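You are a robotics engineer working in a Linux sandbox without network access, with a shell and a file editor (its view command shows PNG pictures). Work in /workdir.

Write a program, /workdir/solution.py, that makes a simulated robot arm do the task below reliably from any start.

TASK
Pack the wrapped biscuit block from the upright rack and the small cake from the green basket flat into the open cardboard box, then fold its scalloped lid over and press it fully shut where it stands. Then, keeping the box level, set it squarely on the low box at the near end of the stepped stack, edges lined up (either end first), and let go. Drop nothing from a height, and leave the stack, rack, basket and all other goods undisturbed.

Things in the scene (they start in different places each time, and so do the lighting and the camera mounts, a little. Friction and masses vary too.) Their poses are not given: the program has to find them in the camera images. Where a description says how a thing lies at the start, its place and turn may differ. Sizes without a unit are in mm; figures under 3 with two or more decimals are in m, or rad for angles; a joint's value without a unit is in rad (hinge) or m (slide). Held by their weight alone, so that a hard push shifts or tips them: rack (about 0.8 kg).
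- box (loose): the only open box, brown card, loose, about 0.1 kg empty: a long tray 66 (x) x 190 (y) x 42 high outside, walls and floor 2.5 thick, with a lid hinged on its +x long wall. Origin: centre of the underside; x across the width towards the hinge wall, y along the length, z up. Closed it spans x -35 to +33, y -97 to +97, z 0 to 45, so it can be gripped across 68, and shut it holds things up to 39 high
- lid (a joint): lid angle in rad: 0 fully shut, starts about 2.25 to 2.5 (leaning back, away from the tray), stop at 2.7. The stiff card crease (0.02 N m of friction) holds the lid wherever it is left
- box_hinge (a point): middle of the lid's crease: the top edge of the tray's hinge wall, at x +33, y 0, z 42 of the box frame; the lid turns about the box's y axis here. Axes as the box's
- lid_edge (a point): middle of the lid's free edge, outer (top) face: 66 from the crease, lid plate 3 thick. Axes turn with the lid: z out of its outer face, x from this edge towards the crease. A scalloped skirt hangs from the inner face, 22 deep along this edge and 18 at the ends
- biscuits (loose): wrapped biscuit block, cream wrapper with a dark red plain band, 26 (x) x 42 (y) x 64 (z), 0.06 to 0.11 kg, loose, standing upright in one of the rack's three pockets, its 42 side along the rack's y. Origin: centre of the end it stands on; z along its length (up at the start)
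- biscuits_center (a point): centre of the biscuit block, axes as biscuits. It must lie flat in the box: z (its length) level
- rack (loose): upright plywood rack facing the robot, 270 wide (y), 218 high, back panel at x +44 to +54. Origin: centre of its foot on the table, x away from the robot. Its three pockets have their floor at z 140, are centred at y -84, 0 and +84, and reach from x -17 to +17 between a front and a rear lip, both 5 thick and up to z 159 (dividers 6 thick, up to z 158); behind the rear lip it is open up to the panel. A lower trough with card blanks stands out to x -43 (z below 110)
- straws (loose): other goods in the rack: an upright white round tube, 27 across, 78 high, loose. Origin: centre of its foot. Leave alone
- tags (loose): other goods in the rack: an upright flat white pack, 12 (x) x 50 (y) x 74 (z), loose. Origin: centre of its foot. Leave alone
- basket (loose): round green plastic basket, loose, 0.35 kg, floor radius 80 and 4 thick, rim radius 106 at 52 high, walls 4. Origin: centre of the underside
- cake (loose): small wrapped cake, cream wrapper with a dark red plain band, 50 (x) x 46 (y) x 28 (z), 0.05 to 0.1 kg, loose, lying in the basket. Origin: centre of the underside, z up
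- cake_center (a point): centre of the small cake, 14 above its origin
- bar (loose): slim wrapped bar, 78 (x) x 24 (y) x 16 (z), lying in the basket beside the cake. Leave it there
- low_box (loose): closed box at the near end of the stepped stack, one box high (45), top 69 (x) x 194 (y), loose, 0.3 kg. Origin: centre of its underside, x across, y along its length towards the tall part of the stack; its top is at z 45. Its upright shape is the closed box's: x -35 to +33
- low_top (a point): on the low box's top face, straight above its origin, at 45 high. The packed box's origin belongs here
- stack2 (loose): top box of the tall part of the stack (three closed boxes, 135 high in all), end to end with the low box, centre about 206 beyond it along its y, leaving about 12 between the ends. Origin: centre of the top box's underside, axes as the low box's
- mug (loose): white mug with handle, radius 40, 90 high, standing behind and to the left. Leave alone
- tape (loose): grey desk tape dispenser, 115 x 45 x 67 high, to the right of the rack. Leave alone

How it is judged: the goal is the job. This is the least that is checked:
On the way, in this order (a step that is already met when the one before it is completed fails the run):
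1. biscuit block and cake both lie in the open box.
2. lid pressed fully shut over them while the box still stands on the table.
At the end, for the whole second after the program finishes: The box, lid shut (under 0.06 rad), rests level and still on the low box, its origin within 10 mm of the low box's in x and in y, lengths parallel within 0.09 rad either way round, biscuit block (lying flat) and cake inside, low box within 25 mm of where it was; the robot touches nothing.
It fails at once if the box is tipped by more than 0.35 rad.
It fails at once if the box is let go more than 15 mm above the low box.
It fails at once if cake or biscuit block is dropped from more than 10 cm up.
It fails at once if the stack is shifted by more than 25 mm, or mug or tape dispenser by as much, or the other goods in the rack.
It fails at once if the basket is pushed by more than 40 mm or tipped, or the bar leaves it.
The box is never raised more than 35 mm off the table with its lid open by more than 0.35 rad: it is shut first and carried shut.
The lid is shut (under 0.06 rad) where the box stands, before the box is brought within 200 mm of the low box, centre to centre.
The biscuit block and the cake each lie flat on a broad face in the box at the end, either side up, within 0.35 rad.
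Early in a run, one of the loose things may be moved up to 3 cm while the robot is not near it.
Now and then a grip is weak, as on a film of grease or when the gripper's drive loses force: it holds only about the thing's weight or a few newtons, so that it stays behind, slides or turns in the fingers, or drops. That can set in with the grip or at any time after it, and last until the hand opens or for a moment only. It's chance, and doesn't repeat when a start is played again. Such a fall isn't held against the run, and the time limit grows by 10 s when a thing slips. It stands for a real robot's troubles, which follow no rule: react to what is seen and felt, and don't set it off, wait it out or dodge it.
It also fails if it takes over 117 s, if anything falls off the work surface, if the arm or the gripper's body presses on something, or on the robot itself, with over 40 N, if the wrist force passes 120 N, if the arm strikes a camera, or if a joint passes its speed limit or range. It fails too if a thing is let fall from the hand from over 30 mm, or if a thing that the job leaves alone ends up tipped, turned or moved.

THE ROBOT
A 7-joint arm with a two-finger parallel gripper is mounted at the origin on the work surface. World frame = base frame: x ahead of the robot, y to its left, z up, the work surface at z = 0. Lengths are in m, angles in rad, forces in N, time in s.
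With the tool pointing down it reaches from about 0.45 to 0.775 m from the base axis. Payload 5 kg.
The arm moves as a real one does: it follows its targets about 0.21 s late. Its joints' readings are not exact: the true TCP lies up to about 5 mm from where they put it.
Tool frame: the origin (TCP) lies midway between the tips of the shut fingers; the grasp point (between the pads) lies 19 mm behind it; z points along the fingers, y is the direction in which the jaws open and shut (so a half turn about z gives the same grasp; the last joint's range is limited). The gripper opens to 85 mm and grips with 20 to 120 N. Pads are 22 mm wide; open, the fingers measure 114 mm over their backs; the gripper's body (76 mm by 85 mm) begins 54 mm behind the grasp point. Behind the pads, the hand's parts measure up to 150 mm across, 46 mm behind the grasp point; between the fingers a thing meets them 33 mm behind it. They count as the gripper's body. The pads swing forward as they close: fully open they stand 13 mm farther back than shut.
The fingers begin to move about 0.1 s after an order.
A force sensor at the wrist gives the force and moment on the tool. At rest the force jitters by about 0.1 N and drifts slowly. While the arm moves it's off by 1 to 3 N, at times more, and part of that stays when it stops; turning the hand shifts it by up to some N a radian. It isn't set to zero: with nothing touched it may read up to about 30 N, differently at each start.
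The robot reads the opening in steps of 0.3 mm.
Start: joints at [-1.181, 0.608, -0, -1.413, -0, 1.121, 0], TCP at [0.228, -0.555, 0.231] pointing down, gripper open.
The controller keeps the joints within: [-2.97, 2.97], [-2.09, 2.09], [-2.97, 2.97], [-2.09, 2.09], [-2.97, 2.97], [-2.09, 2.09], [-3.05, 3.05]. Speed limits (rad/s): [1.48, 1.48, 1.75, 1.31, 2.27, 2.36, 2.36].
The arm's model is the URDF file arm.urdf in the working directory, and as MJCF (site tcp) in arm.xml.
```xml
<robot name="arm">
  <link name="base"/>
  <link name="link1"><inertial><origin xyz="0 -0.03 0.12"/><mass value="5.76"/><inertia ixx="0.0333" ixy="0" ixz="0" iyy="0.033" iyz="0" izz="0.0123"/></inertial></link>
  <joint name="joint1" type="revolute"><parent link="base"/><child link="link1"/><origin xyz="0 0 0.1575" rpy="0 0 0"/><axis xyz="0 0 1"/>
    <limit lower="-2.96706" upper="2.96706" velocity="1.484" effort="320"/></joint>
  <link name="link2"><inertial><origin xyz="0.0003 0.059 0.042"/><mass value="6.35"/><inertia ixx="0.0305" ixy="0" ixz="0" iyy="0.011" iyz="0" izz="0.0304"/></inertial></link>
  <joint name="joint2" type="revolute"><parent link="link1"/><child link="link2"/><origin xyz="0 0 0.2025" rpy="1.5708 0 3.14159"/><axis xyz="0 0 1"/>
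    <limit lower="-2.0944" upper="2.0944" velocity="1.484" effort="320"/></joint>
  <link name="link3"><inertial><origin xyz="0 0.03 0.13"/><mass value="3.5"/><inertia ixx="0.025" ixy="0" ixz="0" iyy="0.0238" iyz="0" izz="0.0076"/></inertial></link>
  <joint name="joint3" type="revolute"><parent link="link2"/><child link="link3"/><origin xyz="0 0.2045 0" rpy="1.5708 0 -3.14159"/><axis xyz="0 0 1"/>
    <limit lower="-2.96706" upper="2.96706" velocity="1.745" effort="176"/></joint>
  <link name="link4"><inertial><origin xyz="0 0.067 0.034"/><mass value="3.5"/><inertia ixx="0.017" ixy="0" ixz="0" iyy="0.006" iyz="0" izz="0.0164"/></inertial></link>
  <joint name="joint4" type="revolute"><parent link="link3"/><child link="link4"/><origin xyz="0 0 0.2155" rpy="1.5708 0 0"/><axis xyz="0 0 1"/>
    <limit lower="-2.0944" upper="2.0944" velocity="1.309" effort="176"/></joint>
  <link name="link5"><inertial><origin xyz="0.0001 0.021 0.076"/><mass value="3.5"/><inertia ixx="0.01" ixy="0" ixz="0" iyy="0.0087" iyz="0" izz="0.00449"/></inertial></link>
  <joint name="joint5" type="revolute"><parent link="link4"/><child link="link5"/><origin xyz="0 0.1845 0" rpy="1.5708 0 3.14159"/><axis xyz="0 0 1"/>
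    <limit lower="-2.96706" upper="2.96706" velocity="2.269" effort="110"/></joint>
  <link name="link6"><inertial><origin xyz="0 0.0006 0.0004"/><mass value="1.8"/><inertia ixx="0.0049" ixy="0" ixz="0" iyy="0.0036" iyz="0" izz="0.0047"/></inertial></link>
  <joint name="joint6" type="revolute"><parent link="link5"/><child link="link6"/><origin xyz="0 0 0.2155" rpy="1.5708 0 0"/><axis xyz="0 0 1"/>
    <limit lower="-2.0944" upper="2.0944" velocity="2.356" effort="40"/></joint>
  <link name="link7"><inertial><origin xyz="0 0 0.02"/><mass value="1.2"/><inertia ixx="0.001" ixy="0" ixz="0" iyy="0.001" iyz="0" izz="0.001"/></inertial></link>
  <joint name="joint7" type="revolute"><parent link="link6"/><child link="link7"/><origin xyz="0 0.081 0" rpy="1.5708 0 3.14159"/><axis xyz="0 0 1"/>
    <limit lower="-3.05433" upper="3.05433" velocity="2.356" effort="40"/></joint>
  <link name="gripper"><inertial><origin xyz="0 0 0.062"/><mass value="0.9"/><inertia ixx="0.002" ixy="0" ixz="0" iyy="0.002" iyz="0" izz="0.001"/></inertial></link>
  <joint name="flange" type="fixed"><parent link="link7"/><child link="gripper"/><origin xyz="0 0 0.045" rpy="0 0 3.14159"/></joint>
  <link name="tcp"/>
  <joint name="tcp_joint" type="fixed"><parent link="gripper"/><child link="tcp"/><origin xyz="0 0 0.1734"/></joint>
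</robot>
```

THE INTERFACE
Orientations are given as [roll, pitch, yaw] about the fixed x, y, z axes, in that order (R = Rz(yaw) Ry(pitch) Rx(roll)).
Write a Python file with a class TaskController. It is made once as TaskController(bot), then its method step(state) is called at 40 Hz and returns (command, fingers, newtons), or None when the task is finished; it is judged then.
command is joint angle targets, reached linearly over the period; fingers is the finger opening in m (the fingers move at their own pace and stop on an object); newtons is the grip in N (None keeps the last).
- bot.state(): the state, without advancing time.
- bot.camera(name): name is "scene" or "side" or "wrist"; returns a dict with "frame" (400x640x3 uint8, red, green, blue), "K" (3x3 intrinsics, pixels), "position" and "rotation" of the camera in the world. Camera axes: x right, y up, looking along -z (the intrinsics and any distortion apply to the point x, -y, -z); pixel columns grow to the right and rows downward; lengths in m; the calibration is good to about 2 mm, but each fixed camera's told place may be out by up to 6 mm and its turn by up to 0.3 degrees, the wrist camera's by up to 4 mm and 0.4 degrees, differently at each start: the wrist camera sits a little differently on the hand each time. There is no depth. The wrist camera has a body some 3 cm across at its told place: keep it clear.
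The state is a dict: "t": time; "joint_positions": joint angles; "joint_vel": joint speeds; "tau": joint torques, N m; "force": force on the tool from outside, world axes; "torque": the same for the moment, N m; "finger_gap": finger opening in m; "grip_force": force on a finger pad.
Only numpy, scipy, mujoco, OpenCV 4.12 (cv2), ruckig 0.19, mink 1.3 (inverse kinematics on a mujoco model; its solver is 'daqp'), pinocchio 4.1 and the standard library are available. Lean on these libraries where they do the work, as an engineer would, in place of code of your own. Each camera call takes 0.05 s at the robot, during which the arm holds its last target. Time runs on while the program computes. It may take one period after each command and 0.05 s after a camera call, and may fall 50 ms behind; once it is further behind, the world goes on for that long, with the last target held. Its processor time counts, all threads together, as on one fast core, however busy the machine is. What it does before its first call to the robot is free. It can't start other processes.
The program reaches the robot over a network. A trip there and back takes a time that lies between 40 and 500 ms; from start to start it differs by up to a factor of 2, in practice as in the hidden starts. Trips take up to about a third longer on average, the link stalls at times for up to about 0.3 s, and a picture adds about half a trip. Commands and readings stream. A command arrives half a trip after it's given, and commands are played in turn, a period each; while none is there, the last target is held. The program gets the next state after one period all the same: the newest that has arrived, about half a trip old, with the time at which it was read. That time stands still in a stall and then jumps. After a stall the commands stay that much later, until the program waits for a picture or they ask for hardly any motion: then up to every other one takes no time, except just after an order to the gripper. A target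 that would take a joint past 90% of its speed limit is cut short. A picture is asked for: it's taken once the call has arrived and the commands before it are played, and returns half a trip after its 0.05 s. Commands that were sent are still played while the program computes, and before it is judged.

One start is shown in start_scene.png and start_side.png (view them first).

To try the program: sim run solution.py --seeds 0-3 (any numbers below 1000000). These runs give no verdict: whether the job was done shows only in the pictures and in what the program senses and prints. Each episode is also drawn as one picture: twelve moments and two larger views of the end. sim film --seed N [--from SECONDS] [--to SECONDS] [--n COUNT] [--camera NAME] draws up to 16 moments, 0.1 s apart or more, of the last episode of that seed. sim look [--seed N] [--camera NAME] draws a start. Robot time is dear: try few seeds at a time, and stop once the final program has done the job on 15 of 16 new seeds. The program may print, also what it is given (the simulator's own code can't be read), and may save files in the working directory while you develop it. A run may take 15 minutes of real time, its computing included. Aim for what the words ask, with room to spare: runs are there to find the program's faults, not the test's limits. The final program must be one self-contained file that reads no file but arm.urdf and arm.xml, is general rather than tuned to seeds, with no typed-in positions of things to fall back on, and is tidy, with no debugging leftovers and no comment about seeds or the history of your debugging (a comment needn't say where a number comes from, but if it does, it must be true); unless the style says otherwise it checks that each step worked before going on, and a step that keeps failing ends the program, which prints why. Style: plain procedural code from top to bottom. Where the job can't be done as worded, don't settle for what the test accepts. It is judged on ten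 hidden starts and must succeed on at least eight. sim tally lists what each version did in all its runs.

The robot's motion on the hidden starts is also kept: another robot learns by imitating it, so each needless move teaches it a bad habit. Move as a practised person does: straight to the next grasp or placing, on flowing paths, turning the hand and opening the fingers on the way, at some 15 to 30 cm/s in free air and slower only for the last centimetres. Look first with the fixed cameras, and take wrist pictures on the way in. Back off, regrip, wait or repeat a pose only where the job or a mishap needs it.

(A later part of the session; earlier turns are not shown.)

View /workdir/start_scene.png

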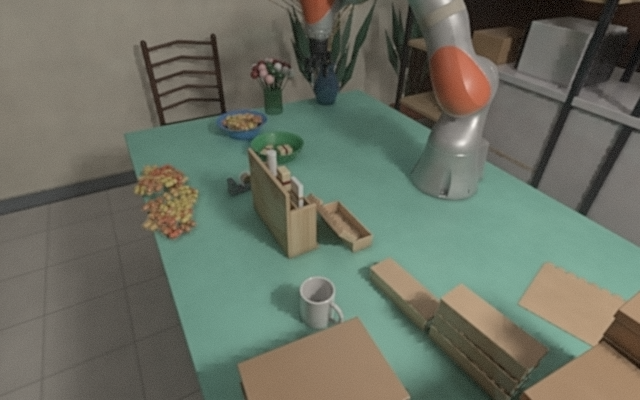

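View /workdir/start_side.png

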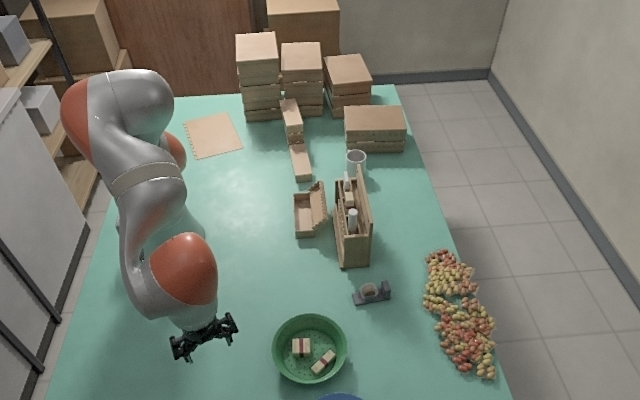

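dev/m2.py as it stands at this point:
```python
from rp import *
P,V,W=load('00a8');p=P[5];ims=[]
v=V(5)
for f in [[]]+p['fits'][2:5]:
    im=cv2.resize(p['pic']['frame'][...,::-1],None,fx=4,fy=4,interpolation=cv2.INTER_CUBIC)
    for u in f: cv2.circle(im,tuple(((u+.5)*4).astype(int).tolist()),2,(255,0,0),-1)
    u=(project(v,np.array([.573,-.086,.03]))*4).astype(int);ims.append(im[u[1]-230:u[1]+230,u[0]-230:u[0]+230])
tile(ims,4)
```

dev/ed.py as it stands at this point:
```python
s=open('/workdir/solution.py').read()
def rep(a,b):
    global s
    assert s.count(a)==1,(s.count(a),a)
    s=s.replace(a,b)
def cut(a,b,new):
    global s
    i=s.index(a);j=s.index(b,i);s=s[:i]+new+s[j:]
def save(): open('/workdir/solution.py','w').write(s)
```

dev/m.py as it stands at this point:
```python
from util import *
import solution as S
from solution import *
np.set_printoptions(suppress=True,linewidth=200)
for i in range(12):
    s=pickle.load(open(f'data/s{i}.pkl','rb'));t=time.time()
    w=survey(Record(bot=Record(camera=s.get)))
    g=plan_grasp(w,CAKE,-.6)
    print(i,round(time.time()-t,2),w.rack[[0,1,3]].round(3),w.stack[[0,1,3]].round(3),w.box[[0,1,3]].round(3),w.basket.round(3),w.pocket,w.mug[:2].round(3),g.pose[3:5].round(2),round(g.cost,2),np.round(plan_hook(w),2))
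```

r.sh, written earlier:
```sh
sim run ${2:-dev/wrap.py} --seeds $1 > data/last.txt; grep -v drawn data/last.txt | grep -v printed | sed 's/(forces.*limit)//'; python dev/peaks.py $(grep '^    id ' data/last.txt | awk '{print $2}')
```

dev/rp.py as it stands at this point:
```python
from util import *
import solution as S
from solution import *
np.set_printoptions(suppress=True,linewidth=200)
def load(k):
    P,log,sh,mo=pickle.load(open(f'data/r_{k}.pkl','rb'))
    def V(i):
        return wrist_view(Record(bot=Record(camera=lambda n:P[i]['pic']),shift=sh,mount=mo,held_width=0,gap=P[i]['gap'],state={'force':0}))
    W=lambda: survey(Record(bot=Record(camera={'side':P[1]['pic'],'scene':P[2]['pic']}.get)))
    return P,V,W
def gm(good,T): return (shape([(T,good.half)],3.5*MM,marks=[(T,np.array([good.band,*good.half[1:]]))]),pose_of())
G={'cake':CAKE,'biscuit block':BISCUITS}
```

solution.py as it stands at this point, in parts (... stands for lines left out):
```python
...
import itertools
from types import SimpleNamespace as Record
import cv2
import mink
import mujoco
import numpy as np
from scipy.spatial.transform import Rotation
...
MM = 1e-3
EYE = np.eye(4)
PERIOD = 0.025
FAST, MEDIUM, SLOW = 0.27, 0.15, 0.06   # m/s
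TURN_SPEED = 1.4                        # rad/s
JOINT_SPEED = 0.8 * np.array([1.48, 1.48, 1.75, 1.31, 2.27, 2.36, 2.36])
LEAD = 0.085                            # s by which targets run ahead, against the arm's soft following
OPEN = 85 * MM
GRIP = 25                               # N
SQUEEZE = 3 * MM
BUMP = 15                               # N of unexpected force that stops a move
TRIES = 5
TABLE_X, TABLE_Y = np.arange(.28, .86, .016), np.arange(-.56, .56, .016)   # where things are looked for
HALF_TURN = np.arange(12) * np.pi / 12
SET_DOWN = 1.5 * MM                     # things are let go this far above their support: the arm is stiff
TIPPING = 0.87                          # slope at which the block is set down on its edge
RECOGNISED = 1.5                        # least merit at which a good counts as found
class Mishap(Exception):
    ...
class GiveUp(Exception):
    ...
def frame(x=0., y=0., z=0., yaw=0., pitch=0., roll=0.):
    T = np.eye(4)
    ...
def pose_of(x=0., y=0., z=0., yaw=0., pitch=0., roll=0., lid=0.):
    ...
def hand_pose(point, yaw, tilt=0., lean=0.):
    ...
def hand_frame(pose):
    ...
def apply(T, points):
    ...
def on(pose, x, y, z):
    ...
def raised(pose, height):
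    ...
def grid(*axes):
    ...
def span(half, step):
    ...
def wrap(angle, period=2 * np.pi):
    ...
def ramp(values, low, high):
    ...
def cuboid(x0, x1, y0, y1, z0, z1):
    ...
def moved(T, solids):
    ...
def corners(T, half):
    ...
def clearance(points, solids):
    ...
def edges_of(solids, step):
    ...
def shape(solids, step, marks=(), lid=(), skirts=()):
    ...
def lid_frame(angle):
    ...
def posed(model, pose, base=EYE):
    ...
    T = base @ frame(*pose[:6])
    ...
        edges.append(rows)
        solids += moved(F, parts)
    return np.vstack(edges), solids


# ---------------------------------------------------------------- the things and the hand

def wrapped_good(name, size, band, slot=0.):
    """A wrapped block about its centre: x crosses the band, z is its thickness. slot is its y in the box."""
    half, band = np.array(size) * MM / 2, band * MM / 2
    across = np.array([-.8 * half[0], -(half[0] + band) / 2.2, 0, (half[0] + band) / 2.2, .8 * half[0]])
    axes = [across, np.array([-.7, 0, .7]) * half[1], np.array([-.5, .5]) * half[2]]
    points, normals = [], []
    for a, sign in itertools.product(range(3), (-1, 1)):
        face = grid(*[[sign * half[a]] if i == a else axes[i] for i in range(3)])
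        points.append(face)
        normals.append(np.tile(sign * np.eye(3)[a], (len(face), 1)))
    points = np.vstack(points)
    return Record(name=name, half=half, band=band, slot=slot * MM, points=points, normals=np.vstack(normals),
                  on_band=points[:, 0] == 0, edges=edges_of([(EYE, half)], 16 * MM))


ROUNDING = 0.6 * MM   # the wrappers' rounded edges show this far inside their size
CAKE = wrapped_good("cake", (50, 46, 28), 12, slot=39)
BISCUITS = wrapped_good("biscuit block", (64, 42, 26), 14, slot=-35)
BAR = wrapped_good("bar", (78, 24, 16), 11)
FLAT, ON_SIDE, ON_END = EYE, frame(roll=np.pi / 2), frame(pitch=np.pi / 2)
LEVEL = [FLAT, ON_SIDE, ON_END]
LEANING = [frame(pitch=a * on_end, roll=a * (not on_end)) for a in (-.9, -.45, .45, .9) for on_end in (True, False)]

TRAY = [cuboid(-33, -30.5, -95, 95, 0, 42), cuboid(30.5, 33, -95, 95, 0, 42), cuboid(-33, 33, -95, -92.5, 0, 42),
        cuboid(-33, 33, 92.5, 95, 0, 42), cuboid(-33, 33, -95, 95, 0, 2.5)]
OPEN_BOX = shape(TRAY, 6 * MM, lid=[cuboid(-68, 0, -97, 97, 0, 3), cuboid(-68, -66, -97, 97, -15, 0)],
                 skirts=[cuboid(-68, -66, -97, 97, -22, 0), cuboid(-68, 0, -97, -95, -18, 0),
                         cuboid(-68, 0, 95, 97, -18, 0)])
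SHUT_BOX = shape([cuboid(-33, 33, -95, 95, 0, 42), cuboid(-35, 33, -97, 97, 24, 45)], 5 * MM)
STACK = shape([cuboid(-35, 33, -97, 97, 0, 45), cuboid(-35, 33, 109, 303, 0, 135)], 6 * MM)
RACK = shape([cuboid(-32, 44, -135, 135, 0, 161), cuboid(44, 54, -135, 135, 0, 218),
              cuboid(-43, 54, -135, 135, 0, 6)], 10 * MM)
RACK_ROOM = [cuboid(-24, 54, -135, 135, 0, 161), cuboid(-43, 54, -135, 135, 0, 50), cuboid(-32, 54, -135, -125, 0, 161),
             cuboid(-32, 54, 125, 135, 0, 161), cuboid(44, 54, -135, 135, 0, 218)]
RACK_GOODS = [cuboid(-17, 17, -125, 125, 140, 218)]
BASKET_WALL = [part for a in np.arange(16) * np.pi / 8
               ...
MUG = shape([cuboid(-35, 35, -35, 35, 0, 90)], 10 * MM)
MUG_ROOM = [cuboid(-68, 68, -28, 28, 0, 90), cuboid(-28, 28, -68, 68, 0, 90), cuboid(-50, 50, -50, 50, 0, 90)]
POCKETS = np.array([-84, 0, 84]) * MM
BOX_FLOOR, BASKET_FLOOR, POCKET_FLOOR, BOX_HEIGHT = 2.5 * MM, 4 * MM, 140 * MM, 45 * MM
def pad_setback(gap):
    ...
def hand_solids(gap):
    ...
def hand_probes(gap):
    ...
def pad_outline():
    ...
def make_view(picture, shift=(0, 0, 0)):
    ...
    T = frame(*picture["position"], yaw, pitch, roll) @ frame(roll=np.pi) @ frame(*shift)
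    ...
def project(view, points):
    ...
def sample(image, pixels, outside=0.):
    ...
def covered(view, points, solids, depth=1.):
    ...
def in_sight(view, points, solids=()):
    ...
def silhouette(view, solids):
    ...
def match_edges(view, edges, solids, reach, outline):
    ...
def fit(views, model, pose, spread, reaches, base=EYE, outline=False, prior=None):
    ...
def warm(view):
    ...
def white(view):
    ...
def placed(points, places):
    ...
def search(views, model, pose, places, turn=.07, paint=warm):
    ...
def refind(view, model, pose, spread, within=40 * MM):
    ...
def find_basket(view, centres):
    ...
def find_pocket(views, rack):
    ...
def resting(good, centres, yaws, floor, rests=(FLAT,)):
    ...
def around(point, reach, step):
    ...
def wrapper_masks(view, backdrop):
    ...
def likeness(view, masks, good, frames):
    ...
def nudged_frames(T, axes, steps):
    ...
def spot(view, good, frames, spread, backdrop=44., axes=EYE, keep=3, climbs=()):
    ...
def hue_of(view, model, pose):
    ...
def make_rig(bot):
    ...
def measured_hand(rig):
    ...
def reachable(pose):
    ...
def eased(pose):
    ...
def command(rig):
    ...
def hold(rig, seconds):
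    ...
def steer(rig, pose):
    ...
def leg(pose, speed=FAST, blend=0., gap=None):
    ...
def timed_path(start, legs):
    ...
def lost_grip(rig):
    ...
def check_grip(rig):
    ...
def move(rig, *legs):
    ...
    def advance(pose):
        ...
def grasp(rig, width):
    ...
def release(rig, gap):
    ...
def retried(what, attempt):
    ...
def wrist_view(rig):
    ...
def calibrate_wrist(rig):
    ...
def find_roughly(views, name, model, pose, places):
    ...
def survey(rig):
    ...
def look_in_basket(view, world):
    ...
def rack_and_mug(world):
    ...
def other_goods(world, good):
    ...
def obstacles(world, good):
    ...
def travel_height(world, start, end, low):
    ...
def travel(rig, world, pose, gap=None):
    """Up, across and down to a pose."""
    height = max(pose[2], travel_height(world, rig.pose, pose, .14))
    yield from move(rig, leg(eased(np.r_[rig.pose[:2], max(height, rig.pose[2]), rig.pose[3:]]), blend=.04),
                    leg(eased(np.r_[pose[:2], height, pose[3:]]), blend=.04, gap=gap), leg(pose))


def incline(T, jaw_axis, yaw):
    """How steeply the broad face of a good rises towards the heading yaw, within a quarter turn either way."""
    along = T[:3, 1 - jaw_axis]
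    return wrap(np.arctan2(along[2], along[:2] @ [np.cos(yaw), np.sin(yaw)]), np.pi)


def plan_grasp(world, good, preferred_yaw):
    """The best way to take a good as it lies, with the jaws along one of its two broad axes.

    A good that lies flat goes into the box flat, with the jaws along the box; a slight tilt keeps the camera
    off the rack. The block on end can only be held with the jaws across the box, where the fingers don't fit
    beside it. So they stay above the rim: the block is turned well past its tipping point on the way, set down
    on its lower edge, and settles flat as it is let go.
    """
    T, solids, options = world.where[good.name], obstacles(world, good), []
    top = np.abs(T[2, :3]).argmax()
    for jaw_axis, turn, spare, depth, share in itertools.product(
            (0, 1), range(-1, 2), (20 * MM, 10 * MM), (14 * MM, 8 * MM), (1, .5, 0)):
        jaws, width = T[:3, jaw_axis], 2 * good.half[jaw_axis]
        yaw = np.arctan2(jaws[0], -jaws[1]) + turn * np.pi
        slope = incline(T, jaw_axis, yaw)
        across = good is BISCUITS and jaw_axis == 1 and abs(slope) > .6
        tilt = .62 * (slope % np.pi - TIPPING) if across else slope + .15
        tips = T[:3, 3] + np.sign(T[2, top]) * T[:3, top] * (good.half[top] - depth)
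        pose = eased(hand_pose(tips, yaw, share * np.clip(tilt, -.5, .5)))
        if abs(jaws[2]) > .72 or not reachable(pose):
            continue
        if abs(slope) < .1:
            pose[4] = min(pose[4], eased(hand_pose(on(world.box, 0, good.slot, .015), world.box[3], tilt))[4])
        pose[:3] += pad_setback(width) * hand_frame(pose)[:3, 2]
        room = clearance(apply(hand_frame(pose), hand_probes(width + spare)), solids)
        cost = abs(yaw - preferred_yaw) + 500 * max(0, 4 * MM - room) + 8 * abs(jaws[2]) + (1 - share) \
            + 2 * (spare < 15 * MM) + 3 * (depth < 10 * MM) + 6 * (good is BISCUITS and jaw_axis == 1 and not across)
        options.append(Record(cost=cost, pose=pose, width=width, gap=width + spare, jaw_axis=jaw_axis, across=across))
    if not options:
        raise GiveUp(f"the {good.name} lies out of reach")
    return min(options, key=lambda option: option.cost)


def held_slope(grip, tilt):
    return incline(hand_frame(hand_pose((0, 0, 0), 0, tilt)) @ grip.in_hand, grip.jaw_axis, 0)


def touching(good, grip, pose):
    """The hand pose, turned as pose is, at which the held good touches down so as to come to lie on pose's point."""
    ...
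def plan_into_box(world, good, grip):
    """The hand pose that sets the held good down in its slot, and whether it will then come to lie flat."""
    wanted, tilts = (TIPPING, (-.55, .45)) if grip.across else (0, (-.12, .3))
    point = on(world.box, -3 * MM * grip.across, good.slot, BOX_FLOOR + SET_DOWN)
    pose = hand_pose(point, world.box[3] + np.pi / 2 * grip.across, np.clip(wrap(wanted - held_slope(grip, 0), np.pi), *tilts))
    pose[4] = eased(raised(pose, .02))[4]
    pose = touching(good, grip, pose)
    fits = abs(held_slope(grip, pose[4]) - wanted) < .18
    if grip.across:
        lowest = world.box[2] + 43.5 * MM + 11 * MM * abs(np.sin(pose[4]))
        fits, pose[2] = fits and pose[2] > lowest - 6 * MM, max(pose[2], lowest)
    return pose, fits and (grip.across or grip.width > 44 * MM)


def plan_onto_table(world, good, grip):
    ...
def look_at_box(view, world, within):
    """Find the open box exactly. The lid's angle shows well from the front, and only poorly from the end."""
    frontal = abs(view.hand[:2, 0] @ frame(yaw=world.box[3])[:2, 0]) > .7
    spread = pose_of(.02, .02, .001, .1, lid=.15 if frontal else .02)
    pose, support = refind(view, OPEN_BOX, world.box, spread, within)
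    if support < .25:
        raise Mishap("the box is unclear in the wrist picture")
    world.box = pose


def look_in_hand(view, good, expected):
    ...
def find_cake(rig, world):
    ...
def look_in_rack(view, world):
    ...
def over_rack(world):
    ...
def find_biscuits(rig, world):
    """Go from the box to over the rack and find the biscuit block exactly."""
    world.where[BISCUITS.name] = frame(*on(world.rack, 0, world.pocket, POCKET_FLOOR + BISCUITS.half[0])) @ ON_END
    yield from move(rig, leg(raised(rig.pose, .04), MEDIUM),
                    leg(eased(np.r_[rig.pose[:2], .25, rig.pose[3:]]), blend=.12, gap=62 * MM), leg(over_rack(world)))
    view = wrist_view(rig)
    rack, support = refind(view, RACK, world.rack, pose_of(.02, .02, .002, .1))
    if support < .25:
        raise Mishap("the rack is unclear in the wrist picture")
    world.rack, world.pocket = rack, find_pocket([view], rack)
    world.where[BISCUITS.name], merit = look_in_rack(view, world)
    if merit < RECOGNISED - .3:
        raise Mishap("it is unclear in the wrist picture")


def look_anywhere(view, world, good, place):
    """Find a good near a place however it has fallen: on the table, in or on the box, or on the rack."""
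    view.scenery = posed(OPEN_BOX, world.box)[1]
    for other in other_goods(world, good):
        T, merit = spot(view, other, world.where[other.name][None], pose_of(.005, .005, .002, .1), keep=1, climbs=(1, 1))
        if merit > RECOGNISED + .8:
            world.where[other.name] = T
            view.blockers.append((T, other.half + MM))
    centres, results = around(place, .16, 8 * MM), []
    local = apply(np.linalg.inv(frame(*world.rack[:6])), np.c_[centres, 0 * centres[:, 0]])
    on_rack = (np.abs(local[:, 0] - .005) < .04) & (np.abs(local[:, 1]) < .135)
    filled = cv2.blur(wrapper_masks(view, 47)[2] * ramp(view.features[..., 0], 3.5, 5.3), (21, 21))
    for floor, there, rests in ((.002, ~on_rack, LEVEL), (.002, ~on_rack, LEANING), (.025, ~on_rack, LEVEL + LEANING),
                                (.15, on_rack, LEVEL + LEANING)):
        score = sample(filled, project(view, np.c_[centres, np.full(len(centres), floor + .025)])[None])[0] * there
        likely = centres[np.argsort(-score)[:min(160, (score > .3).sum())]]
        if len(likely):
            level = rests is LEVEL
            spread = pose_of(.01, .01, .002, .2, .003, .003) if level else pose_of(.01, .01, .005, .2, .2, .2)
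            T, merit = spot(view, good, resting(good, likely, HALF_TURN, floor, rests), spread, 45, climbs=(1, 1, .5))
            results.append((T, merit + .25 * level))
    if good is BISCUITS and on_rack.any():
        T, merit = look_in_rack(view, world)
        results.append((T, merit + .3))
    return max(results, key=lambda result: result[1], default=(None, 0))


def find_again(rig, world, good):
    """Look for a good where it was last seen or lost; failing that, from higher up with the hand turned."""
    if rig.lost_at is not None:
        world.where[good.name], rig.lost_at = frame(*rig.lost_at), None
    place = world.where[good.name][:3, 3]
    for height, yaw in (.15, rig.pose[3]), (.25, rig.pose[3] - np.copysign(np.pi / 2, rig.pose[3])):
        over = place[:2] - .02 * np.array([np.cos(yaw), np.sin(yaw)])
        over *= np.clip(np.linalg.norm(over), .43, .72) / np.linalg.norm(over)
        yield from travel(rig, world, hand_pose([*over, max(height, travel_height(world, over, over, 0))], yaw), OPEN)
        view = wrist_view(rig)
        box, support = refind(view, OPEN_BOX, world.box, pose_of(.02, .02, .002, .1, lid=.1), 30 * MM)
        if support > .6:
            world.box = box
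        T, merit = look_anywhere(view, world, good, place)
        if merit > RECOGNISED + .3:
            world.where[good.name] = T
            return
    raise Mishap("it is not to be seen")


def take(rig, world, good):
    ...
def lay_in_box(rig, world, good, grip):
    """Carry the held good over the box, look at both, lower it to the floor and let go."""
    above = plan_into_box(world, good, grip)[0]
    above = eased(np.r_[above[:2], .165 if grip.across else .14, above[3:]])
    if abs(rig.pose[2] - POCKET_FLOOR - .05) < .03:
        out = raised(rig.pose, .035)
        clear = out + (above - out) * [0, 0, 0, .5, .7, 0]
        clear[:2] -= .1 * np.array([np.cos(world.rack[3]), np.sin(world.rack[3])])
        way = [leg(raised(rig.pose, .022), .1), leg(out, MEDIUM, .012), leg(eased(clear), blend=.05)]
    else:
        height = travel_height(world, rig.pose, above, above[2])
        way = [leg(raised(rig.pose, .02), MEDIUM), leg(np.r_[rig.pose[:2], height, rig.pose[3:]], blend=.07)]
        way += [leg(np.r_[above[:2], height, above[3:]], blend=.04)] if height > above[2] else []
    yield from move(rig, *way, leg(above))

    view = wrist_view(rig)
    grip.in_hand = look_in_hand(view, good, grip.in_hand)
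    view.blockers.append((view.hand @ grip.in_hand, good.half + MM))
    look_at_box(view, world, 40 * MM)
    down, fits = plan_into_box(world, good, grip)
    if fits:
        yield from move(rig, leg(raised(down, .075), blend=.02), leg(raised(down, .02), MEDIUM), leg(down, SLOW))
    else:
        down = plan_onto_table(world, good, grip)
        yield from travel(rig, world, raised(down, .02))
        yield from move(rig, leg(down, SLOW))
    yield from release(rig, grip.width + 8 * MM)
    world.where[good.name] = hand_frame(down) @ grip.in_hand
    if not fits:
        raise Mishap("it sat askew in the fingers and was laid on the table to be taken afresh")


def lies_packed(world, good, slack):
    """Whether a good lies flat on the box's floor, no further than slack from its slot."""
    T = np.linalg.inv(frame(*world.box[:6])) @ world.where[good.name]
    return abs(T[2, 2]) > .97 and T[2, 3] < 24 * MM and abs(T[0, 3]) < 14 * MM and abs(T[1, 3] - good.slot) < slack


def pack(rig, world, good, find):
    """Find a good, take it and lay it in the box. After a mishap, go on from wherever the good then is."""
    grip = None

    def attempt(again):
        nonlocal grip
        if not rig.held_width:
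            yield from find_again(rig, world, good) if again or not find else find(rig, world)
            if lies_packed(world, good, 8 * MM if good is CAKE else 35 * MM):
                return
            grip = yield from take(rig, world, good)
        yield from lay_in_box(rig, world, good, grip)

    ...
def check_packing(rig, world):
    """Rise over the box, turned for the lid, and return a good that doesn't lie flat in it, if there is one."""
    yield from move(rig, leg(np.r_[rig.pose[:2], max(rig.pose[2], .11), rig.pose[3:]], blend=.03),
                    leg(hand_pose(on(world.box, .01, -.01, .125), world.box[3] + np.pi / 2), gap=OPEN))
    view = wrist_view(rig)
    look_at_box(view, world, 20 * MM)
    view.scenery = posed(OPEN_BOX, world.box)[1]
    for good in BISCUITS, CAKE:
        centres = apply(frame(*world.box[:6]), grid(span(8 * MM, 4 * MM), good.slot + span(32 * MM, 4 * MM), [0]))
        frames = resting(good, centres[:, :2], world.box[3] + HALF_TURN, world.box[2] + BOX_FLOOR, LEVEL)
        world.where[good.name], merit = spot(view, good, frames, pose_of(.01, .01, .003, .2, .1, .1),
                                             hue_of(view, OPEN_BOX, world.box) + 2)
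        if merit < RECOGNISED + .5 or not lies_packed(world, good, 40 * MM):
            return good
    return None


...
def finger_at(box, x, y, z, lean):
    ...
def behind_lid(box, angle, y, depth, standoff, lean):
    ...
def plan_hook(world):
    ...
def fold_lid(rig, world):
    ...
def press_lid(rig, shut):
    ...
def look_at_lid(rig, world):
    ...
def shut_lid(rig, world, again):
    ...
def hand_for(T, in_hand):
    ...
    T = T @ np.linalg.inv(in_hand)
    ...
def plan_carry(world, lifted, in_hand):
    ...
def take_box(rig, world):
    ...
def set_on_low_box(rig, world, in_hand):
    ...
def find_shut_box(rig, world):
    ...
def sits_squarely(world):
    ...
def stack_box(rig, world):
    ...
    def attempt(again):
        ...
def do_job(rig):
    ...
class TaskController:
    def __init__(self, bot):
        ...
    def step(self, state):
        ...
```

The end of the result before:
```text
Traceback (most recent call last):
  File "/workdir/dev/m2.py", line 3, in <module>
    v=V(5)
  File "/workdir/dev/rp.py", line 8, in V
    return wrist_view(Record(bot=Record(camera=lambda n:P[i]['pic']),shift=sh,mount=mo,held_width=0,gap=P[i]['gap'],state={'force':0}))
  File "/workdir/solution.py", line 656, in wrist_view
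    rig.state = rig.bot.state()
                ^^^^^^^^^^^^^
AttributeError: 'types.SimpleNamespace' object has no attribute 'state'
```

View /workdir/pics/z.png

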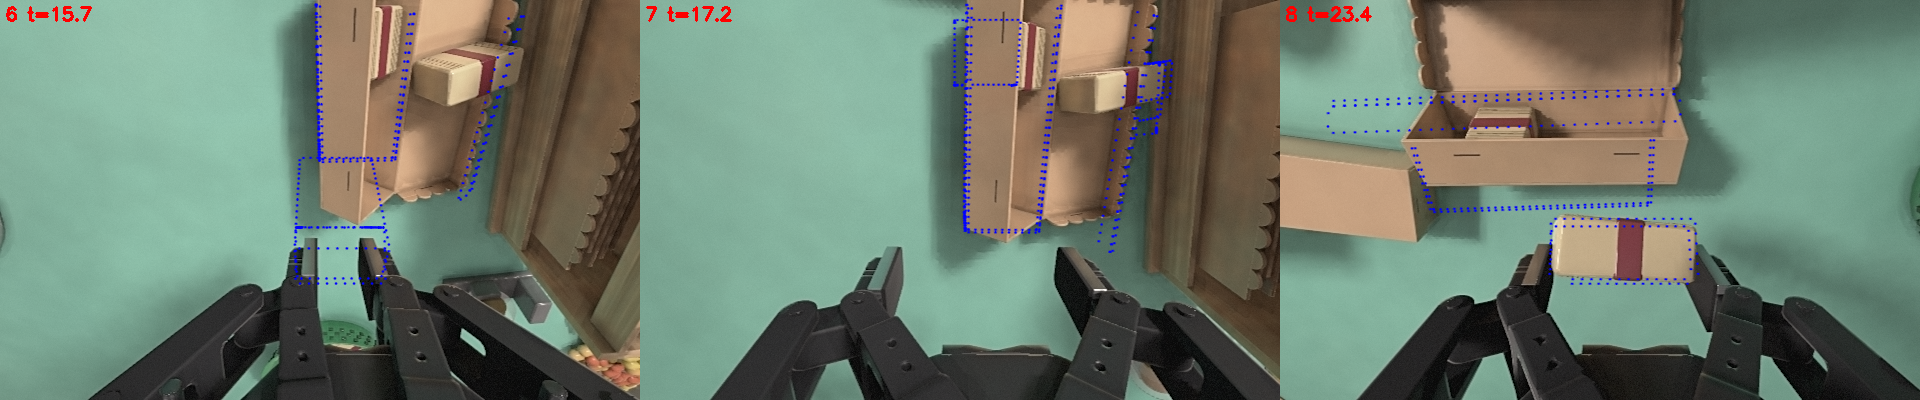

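```bash
cd /workdir; sed -i "s/camera=lambda n:P\[i\]\['pic'\])/camera=lambda n:P[i]['pic'],state=lambda:{'force':0})/" dev/rp.py; python dev/m2.py
```

View /workdir/pics/z.png

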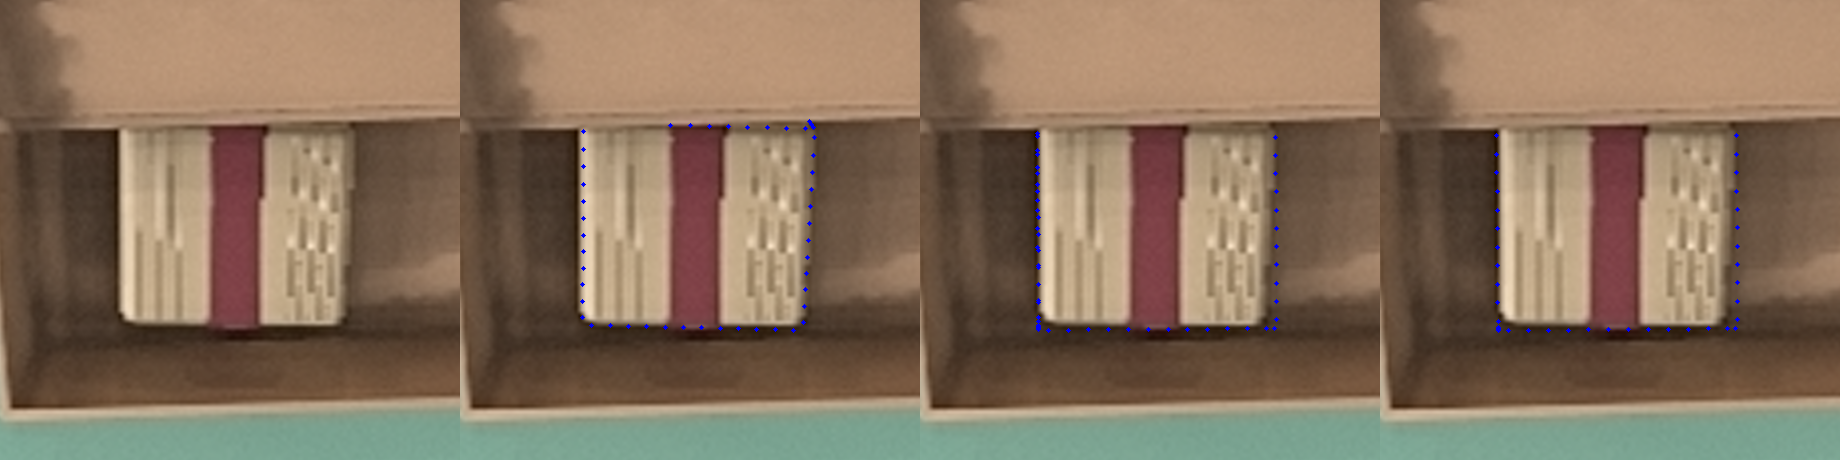

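```bash
cd /workdir; python - <<'E'
import sys;sys.path.insert(0,'dev')
from ed import *
rep("SQUEEZE = 3 * MM\n","SQUEEZE = 2.5 * MM\n")
rep("def wrapped_good(name, size, band, slot=0.):","def wrapped_good(name, size, band):")
rep(" z is its thickness. slot is its y in the box."," z is its thickness.")
rep(" slot=slot * MM,","");rep(", 12, slot=39)",", 12)");rep(", 14, slot=-35)",", 14)")
cut("def incline","def incline",'''def in_box(world, good):
    return np.linalg.inv(frame(*world.box[:6])) @ world.where[good.name]


def lies_packed(world, good):
    """Whether a good lies flat on the box's floor."""
    if good.name not in world.where:
        return False
    T = in_box(world, good)
    return abs(T[2, 2]) > .96 and T[2, 3] < 24 * MM and abs(T[0, 3]) < 15 * MM and abs(T[1, 3]) < 75 * MM


def free_stretch(world, good):
    """The longer stretch (from y, to y) of the box's floor that a packed good leaves free."""
    ys = corners(in_box(world, good), good.half)[:, 1]
    return (-92.5 * MM, ys.min()) if ys.mean() > 0 else (ys.max(), 92.5 * MM)


def slot(world, good, across=False):
    """The y in the box at which a good is to lie. The places that the two goods get balance the box."""
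    other = CAKE if good is BISCUITS else BISCUITS
    if not lies_packed(world, other):
        return 39 * MM if good is CAKE else -33 * MM
    middle = np.mean(free_stretch(world, other))
    # The tilted block overhangs towards -y; fingers along the box need more room by the wall than by the other good.
    return middle + (8 * MM if across else -5 * MM * np.sign(middle))


''')
cut("    T, solids, options = world.where[good.name], obstacles(world, good), []","def held_slope",'''    T, options = world.where[good.name], []
    top = np.abs(T[2, :3]).argmax()
    deep = (9 if good is BISCUITS and top == 2 else 14) * MM
    for jaw_axis, turn, share in itertools.product((0, 1), (-1, 0, 1), (1, .5, 0)):
        jaws = T[:3, jaw_axis]
        yaw = np.arctan2(jaws[0], -jaws[1]) + turn * np.pi
        slope = incline(T, jaw_axis, yaw)
        across = good is BISCUITS and jaw_axis == 1 and abs(slope) > .6
        tilt = .62 * (slope % np.pi - TIPPING) if across else slope + .15
        pose = eased(hand_pose(T[:3, 3], yaw, share * np.clip(tilt, -.5, .5)))
        if abs(jaws[2]) > .72 or not reachable(pose):
            continue
        if abs(slope) < .1:
            pose[4] = min(pose[4], eased(hand_pose(on(world.box, 0, slot(world, good), .015), world.box[3], tilt))[4])
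        cost = abs(yaw - preferred_yaw) + 8 * abs(jaws[2]) + 1 - share + 6 * (good is BISCUITS and jaw_axis and not across)
        for spare, depth, extra in (20 * MM, deep, 0), (10 * MM, deep, 2), (20 * MM, 8 * MM, 3), (10 * MM, 8 * MM, 4):
            width = 2 * good.half[jaw_axis]
            shift = np.sign(T[2, top]) * T[:3, top] * (good.half[top] - depth) + pad_setback(width) * hand_frame(pose)[:3, 2]
            options.append(Record(cost=cost + extra, pose=pose + [*shift, 0, 0, 0], width=width,
                                  gap=min(width + spare, OPEN), jaw_axis=jaw_axis, across=across))

    solids, best = obstacles(world, good), Record(cost=np.inf)
    for option in sorted(options, key=lambda option: option.cost):
        if option.cost >= best.cost:
            break
        probes = np.vstack([hand_probes(gap) for gap in np.linspace(option.width, option.gap, 3)])
        room = clearance(apply(hand_frame(option.pose), probes), solids)
        option.cost += 1500 * max(0, 3 * MM - room)
        if room > 0 and option.cost < best.cost:
            best = option
    if best.cost == np.inf:
        raise Mishap("the fingers can't get at it")
    return best


''')
rep("-3 * MM * grip.across, good.slot, BOX_FLOOR","-3 * MM * grip.across, slot(world, good, grip.across), BOX_FLOOR")
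rep('''    if support < .25:
        raise Mishap("the box is unclear in the wrist picture")
    world.box = pose
''','''    if support < .35:
        raise Mishap("the box is unclear in the wrist picture")
    for good in CAKE, BISCUITS:
        if lies_packed(world, good):
            world.where[good.name] = frame(*pose[:6]) @ in_box(world, good)
    world.box = pose
''')
rep('''        box, support = refind(view, OPEN_BOX, world.box, pose_of(.02, .02, .002, .1, lid=.1), 30 * MM)
        if support > .6:
            world.box = box
''','''        if in_sight(view, on(world.box, 0, 0, 0)[None])[0]:
            look_at_box(view, world, 30 * MM)
''')
cut("    centres, results = around(place, .16","def find_again",'''    centres, results = around(place, .16, 8 * MM), [(None, 0)]
    floor_points = np.c_[centres, np.zeros(len(centres))]
    x, y, _ = apply(np.linalg.inv(frame(*world.rack[:6])), floor_points).T
    on_rack = (np.abs(x - .005) < .04) & (np.abs(y) < .135)
    x, y, _ = apply(np.linalg.inv(frame(*world.box[:6])), floor_points).T
    propped = (np.abs(x - .02) < .08) & (np.abs(y) < .12) | (np.linalg.norm(centres - world.basket, axis=1) < .12)
    tall = posed(RACK, world.rack)[1] + posed(STACK, world.stack)[1]
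    in_the_open = ~covered(view, floor_points + [0, 0, .025], tall)
    filled = cv2.blur(wrapper_masks(view, 47)[2] * ramp(view.features[..., 0], 3.5, 5.3), (21, 21))
    for floor, there, rests in ((.003, in_the_open, LEVEL), (.003, in_the_open, LEANING),
                                (.025, in_the_open & propped, LEVEL + LEANING), (.15, on_rack, LEVEL + LEANING)):
        score = sample(filled, project(view, floor_points + [0, 0, floor + .025])[None])[0] * there
        likely = centres[np.argsort(-score)[:min(160, (score > .3).sum())]]
        if len(likely):
            # Lying level is likelier than leaning, which can be made to fit almost any outline.
            level = rests is LEVEL
            spread = pose_of(.01, .01, .0005, .2, .003, .003) if level else pose_of(.01, .01, .005, .2, .2, .2)
            T, merit = spot(view, good, resting(good, likely, HALF_TURN, floor, rests), spread, 45, climbs=(1, 1, .5))
            results.append((T, merit + .35 * level))
    if good is BISCUITS and on_rack.any():
        T, merit = look_in_rack(view, world)
        results.append((T, merit + .5))
    return max(results, key=lambda result: result[1])


''')
rep("        if merit > RECOGNISED + .3:\n            world.where[good.name] = T\n","        if merit > RECOGNISED + .5:\n            world.where[good.name] = T\n")
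cut("    world.where[good.name] = hand_frame(down) @ grip.in_hand","def pack(",'''    if not fits:
        world.where[good.name] = hand_frame(down) @ grip.in_hand
        raise Mishap("it sat askew in the fingers and was laid on the table to be taken afresh")
    turn = np.pi / 2 * (grip.across or grip.jaw_axis == 0)
    world.where[good.name] = frame(*world.box[:6]) @ frame(0, slot(world, good, grip.across), BOX_FLOOR + good.half[2], turn)


def well_packed(world, good):
    """Whether a good lies flat in the box with the other one there too, or with room left for it."""
    other = CAKE if good is BISCUITS else BISCUITS
    needed = (98 if other is BISCUITS else 86) * MM
    return lies_packed(world, good) and (lies_packed(world, other) or np.ptp(free_stretch(world, good)) > needed)


''')
rep("if lies_packed(world, good, 8 * MM if good is CAKE else 35 * MM):","if well_packed(world, good):")
rep("good.slot + span(32 * MM, 4 * MM)","in_box(world, good)[1, 3] + span(24 * MM, 4 * MM)")
rep("not lies_packed(world, good, 40 * MM)","not lies_packed(world, good)")
rep("for good in BISCUITS, CAKE:\n        centres","for good in CAKE, BISCUITS:\n        centres")
save()
E
python dev/m.py | cut -c1-8,100-
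echo '{"1a63":[[1,1.2,0.2]],"00a8":[[1,0.8,0.2]],"cbb1":[[2,2.9,0.2]],"1b70":[[2,1.6,0.2]],"2c02":[[3,1.2,0.25]],"627c":[[3,3.3,0.25]]}' > dev/inject.json
bash dev/r.sh 0,2,3,5,6,9 | grep -v "in hand d \[0. 0. 0.\]" | grep -v "RACK\|press\|hook"
```

```text
0 0.95 [ 0.286] [-0.26  0.15] 0.34 [0. 0.]
1 1.2 [00.234] [-0.11  0.15] 0.49 [0. 0.]
2 0.93 [0.712 0.282] [-0.05  0.15] 0.55 [0. 0.]
3 1.0 [052] [-0.38  0.08] 0.22 [0.  0.2]
4 1.03 [746 0.256] [-0.87  0.15] 0.27 [0. 0.]
5 1.04 [52 0.258] [-0.94  0.15] 0.34 [0. 0.]
6 0.87 [71  0.262] [0.16 0.15] 0.76 [0. 0.]
7 0.94 [0.27] [-0.02  0.09] 0.58 [0. 0.]
8 0.92 [706 0.302] [-0.93  0.15] 0.33 [0.02 0.3 ]
9 0.91 [ 0.27 ] [-1.01  0.15] 0.41 [0. 0.]
10 0.85 .728 0.27 ] [-0.98  0.15] 0.38 [0. 0.]
11 0.86  0.284] [-0.43  0.15] 0.17 [0. 0.]
seed 0: ran (13.62 s, 2.21 s of it while the program computed)
  peaks : {'wrist_N': 5.03, 'joint_speed': 0.37}
      3.2 cake [ 495.6 -423.3   18. ] up [0. 0. 1.] merit 2.86
       INJECT 6.3 [ 506. -232.  140.]
    While packing the cake: it slipped from the fingers.
      8.3 OPEN_BOX [ 517.9 -140.     0.5] [-0.104  0.     0.     2.451] 0.97
      8.3 cake [ 515.7 -157.1   27.2] up [ 0.    1.   -0.01] merit 2.53
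      8.3 cake [ 510.3 -147.6   38.3] up [-0.41 -0.05  0.91] merit 1.80
      8.3 cake [ 510.7 -157.6   44.2] up [-0.38  0.92 -0.03] merit 2.81
    While packing the cake: the fingers can't get at it.
      9.4 OPEN_BOX [ 517.8 -139.9    0.4] [-0.104  0.     0.     2.45 ] 0.98
      9.4 cake [ 515.  -156.9   24.8] up [-0.01  1.    0.01] merit 2.67
      9.4 cake [ 510.3 -165.2   41. ] up [-0.39  0.02  0.92] merit 1.84
      9.4 cake [ 513.9 -158.1   43.3] up [-0.16  0.99  0.06] merit 2.58
    While packing the cake: the fingers can't get at it.
     10.6 OPEN_BOX [ 517.8 -139.9    0.4] [-0.104  0.     0.     2.449] 0.98
     10.6 cake [ 514.8 -157.    25. ] up [-0.01  1.    0.01] merit 2.54
     10.6 cake [ 507.8 -165.1   35. ] up [-0.39  0.01  0.92] merit 1.66
     10.6 cake [ 508.2 -156.1   43.4] up [-0.48  0.88 -0.01] merit 2.54
    While packing the cake: the fingers can't get at it.
     11.8 OPEN_BOX [ 517.8 -140.     0.4] [-0.104  0.     0.     2.449] 0.97
     11.8 cake [ 514.9 -157.    25.2] up [-0.01  1.    0.  ] merit 2.49
     11.8 cake [ 506.9 -165.    32.8] up [-0.54  0.01  0.84] merit 1.62
     11.8 cake [ 512.6 -157.    38.3] up [-0.96  0.28 -0.01] merit 2.45
    While packing the cake: the fingers can't get at it.
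    Stopped: packing the cake failed 5 times.
    id 1a63
seed 2: ran (40.42 s, 1.32 s of it while the program computed)
  peaks : {'wrist_N': 11.27, 'joint_speed': 0.64}
      3.2 cake [ 376.  -389.1   18. ] up [0. 0. 1.] merit 2.79
       INJECT 5.8667 [ 419. -321.  142.]
    While packing the cake: it slipped from the fingers.
      8.1 OPEN_BOX [ 561.1 -128.8    0. ] [-0.391  0.     0.     2.37 ] 0.52
      8.1 cake [ 408.1 -365.    16.3] up [-0.    0.01  1.  ] merit 2.24
      8.1 cake [ 413.7 -359.4   28.2] up [0.37 0.12 0.92] merit 2.77
      8.1 cake [ 414.8 -358.5   31.2] up [0.38 0.13 0.92] merit 2.75
       in hand d [-1.9 -0.1  3.2] turn [-0.    -0.018 -0.001]
     15.2 OPEN_BOX [ 559.  -126.5    0.1] [-0.392  0.     0.     2.382] 0.82
     19.3 biscuit block [709.8 -84.2 171.6] up [-1.  0.  0.] merit 2.38
     23.2 OPEN_BOX [ 560.2 -127.7    0.3] [-0.388  0.     0.     2.384] 0.67
     26.2 OPEN_BOX [ 560.5 -127.1    0.1] [-0.391  0.     0.     2.386] 0.66
     26.2 cake [575.7 -90.5  18.1] up [ 0.01 -0.    1.  ] merit 3.04
     26.2 biscuit block [ 546.  -154.1   14.8] up [ 0.07 -0.01  1.  ] merit 2.95
     31.4 SHUT_BOX [ 559.2 -127.6    0.7] [-0.39  0.    0.    0.  ] 1.00
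     35.3 SHUT_BOX [ 0.1 -0.5 -0.6] [-0.001  0.     0.001  0.   ] 0.66
     35.3 STACK [428.1 245.5  -0. ] [0.027 0.    0.    0.   ] 0.89
     39.0 SHUT_BOX [428.6 246.6  45.9] [0.027 0.    0.    0.   ] 0.89
    final [0.59812241 1.16059548 0.88003174] -0.0004300901872390378
    The packed box stands on the low box.
    id 00a8
seed 3: ran (33.1 s, 1.32 s of it while the program computed)
  peaks : {'wrist_N': 9.07, 'joint_speed': 0.54}
      3.0 cake [ 479.7 -374.5   18. ] up [0. 0. 1.] merit 2.68
      7.0 OPEN_BOX [ 563.  -141.    -0.2] [0.191 0.    0.    2.266] 0.95
     11.2 biscuit block [701.2 135.1 171.7] up [-1.  0.  0.] merit 2.36
     15.9 OPEN_BOX [ 564.2 -142.3    0.3] [0.192 0.    0.    2.275] 0.90
       INJECT 16.35 [ 569. -184.  106.]
    While packing the biscuit block: it slipped from the fingers.
     18.2 OPEN_BOX [ 565.  -141.4    0.4] [0.196 0.    0.    2.277] 0.89
     18.2 cake [ 558.3 -100.7   21. ] up [0. 0. 1.] merit 2.95
     18.2 biscuit block [ 567.3 -161.6   15.2] up [-0.01 -0.    1.  ] merit 2.78
     18.2 biscuit block [ 567.4 -162.2   18.4] up [-0.11 -0.09  0.99] merit 2.96
     18.2 biscuit block [ 566.9 -162.4   23.8] up [-0.2  -0.08  0.98] merit 2.75
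     18.2 biscuit block [697.  114.8 171.8] up [-1.  0.  0.] merit 0.00
     19.5 OPEN_BOX [ 564.6 -141.4    0.3] [0.196 0.    0.    2.276] 0.87
     19.5 cake [558.  -99.8  18. ] up [ 0.01 -0.01  1.  ] merit 3.02
     19.5 biscuit block [ 565.6 -161.2   16.9] up [-0.    0.04  1.  ] merit 2.66
     24.2 SHUT_BOX [ 565.3 -141.8    1.5] [0.195 0.    0.    0.   ] 1.00
     28.3 SHUT_BOX [ 0.1 -0.3 -0.6] [-0.     0.    -0.001  0.   ] 0.65
     28.3 STACK [535.5 371.8   0. ] [0.44 0.   0.   0.  ] 0.91
     31.7 SHUT_BOX [535.3 371.9  47.5] [0.441 0.    0.    0.   ] 0.93
    final [-0.17961872  0.23087577  2.45125334] 0.00026140159711063315
    The packed box stands on the low box.
    id cbb1
seed 5: ran (32.24 s, 1.32 s of it while the program computed)
  peaks : {'wrist_N': 11.8, 'joint_speed': 0.61}
      3.2 cake [ 427.5 -389.3   18. ] up [0. 0. 1.] merit 2.91
      8.0 OPEN_BOX [498.9  37.6   0.1] [-0.13   0.     0.     2.255] 0.96
     12.0 biscuit block [699.1  71.6 171.8] up [-1.  0.  0.] merit 2.07
       INJECT 15.4417 [491.  -2. 165.]
    While packing the biscuit block: it slipped from the fingers.
     17.3 OPEN_BOX [499.5  37.4   0.7] [-0.14   0.     0.     2.267] 0.98
     17.3 cake [504.5  75.9  21.2] up [0. 0. 1.] merit 3.03
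     17.3 biscuit block [500.6  16.5  15.2] up [-0.01 -0.01  1.  ] merit 2.81
     17.3 biscuit block [501.   17.6  21.7] up [-0.05 -0.06  1.  ] merit 2.89
     17.3 biscuit block [501.1  15.7  26.4] up [-0.27 -0.05  0.96] merit 2.55
     18.7 OPEN_BOX [498.9  37.4   0.6] [-0.14   0.     0.     2.271] 1.00
     18.7 cake [504.3  77.1  18.6] up [-0.01 -0.01  1.  ] merit 3.12
     18.7 biscuit block [500.3  16.7  15.6] up [-0.02  0.01  1.  ] merit 2.64
     24.0 SHUT_BOX [499.2  36.3   1.6] [-0.141  0.     0.     0.   ] 1.00
     27.2 SHUT_BOX [ 0.1 -0.4 -0.7] [-0.  0.  0.  0.] 0.69
     27.2 STACK [526. 255.   0.] [-0.257  0.     0.     0.   ] 0.99
     30.8 SHUT_BOX [526.  255.1  47.5] [-0.257  0.     0.     0.   ] 0.90
    final [-0.00245312  0.11666989  2.4356719 ] 0.00041689652166226887
    The packed box stands on the low box.
    id 1b70
seed 6: ran (38.8 s, 1.05 s of it while the program computed)
  peaks : {'wrist_N': 12.81, 'joint_speed': 0.56}
      3.3 cake [ 444.2 -376.4   18. ] up [0. 0. 1.] merit 2.80
      7.5 OPEN_BOX [ 517.5 -109.3   -0.2] [-0.225  0.     0.     2.471] 0.97
     11.5 biscuit block [700.4 -62.3 172.3] up [-1.  0.  0.] merit 2.30
     15.5 OPEN_BOX [ 518.1 -110.5    0.7] [-0.226  0.     0.     2.482] 0.88
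     18.8 OPEN_BOX [ 518.1 -110.6    0.8] [-0.225  0.     0.     2.488] 0.81
     18.8 cake [527.7 -71.6  17.5] up [ 0.01 -0.    1.  ] merit 3.02
     18.8 biscuit block [ 507.3 -139.1   16. ] up [0.02 0.02 1.  ] merit 2.94
     24.4 SHUT_BOX [ 517.1 -111.2    1. ] [-0.224  0.     0.     0.   ] 1.00
       INJECT 27.3833 [501.  81.  71.]
    While stacking the box: it slipped from the fingers.
     29.8 SHUT_BOX [502.9 132.6  45. ] [-0.209  0.     0.     0.   ] 0.33
     29.8 SHUT_BOX [503.7  80.1   1.8] [-0.209  0.     0.     0.   ] 0.92
     29.8 SHUT_BOX [506.   86.4  45.1] [-0.209  0.     0.     0.   ] 0.51
     29.8 SHUT_BOX [503.6  80.3   2.7] [-0.208  0.     0.004  0.   ] 0.93
    final [  95.48062448 -246.03615641  -42.34162329] -0.0012266558677121453
     33.8 SHUT_BOX [-0.2 -1.  -2.2] [-0.001 -0.    -0.008  0.   ] 0.69
     33.8 STACK [457.  341.7   0. ] [-0.211  0.     0.     0.   ] 0.92
     37.4 SHUT_BOX [457.  341.7  46.9] [-0.211  0.     0.     0.   ] 0.96
    final [ 0.06325561 -0.03047214  1.85037407] 0.0004879753146150856
    The packed box stands on the low box.
    id 2c02
seed 9: ran (35.79 s, 1.16 s of it while the program computed)
  peaks : {'wrist_N': 43.02, 'joint_speed': 0.51}
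      2.8 cake [ 386.7 -417.8   18. ] up [0. 0. 1.] merit 2.68
      7.0 OPEN_BOX [ 553.2 -147.7    0.3] [-0.133  0.     0.     2.401] 0.88
     11.1 biscuit block [702.2  52.9 171.3] up [-1.  0.  0.] merit 1.85
     15.4 OPEN_BOX [ 553.5 -147.7    0.7] [-0.133  0.     0.     2.407] 0.68
     18.2 OPEN_BOX [ 553.6 -147.4    0.7] [-0.134  0.     0.     2.411] 0.70
     18.2 cake [ 560.  -108.3   16.5] up [ 0.03 -0.01  1.  ] merit 2.57
     18.2 biscuit block [ 546.2 -177.    15.6] up [-0. -0.  1.] merit 2.66
     23.4 SHUT_BOX [ 552.7 -148.6    1.1] [-0.134  0.     0.     0.   ] 1.00
     27.7 SHUT_BOX [-0.  -0.8 -0.5] [-0.    -0.    -0.003  0.   ] 0.60
     27.7 STACK [512.6 388.6   0. ] [0.4 0.  0.  0. ] 0.84
       INJECT 28.7583 [512. 391.  68.]
    While stacking the box: the hand bumped into something.
     30.9 SHUT_BOX [ 0.  -4.6 -3.5] [-0.     0.    -0.006  0.   ] 0.54
     30.9 STACK [512.3 388.1   0. ] [0.395 0.    0.    0.   ] 0.81
     34.4 SHUT_BOX [512.4 388.7  46.7] [0.394 0.    0.    0.   ] 0.76
    final [0.27776376 0.56562721 1.69047585] -0.0002228266046852001
    The packed box stands on the low box.
    id 627c
6 run
1a63
   5.03 [-3.5  1.9 17.9] [ 495.9 -423.3   15.6] gap 45 N 17
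00a8
   30.35 [-1.7 -0.1 11.5] [ 504.1 -103.9   43.2] gap 85 N 6
   4.99 [-1.6  2.3  8.5] [ 376.3 -389.4   15. ] gap 50 N 25
   33.0 [-2.6  1.   8.4] [ 558.2 -127.2    2.7] gap 68 N 26
cbb1
   4.79 [-2.5  2.8 18. ] [ 480.  -374.9   15. ] gap 50 N 16
   23.52 [-0.9  0.6  9.1] [ 504.7 -153.4   43.3] gap 85 N 5
   25.78 [-3.5 -0.1  7.9] [ 564.4 -142.     3.5] gap 68 N 26
   12.97 [-0.6  0.4  6.1] [702.1 135.1 188.1] gap 42 N 26
1b70
   23.27 [-1.7 -0.4 11.9] [438.4  45.9  42.9] gap 85 N 6
   25.62 [-2.5  0.2  8.4] [498.2  36.5   3.6] gap 68 N 26
   5.38 [-1.9  1.1  6.3] [ 427.9 -389.4   15.7] gap 45 N 25
2c02
   23.68 [-2.   0.2 13. ] [458.6 -97.   42.9] gap 85 N 7
   5.12 [-1.   1.5  7.3] [ 444.3 -376.9   15. ] gap 50 N 26
   32.46 [-0.7  0.1  5.9] [502.8  80.5   4.7] gap 69 N 27
   26.37 [-1.3  0.4  5.2] [ 516.2 -110.9    3. ] gap 68 N 27
627c
   29.66 [-13.6  -7.5  44.8] [511.1 389.1  50.8] gap 68 N 29
   4.58 [-3.   4.3 12.2] [ 387.  -418.2   15. ] gap 50 N 24
   25.01 [-5.1  0.9 10. ] [ 551.6 -148.5    3.1] gap 68 N 26
   22.71 [-1.4  0.3  8.8] [ 493.  -139.2   43.3] gap 85 N 5
   12.82 [-2.1  1.2  5.7] [703.   53.  187.7] gap 43 N 24
```

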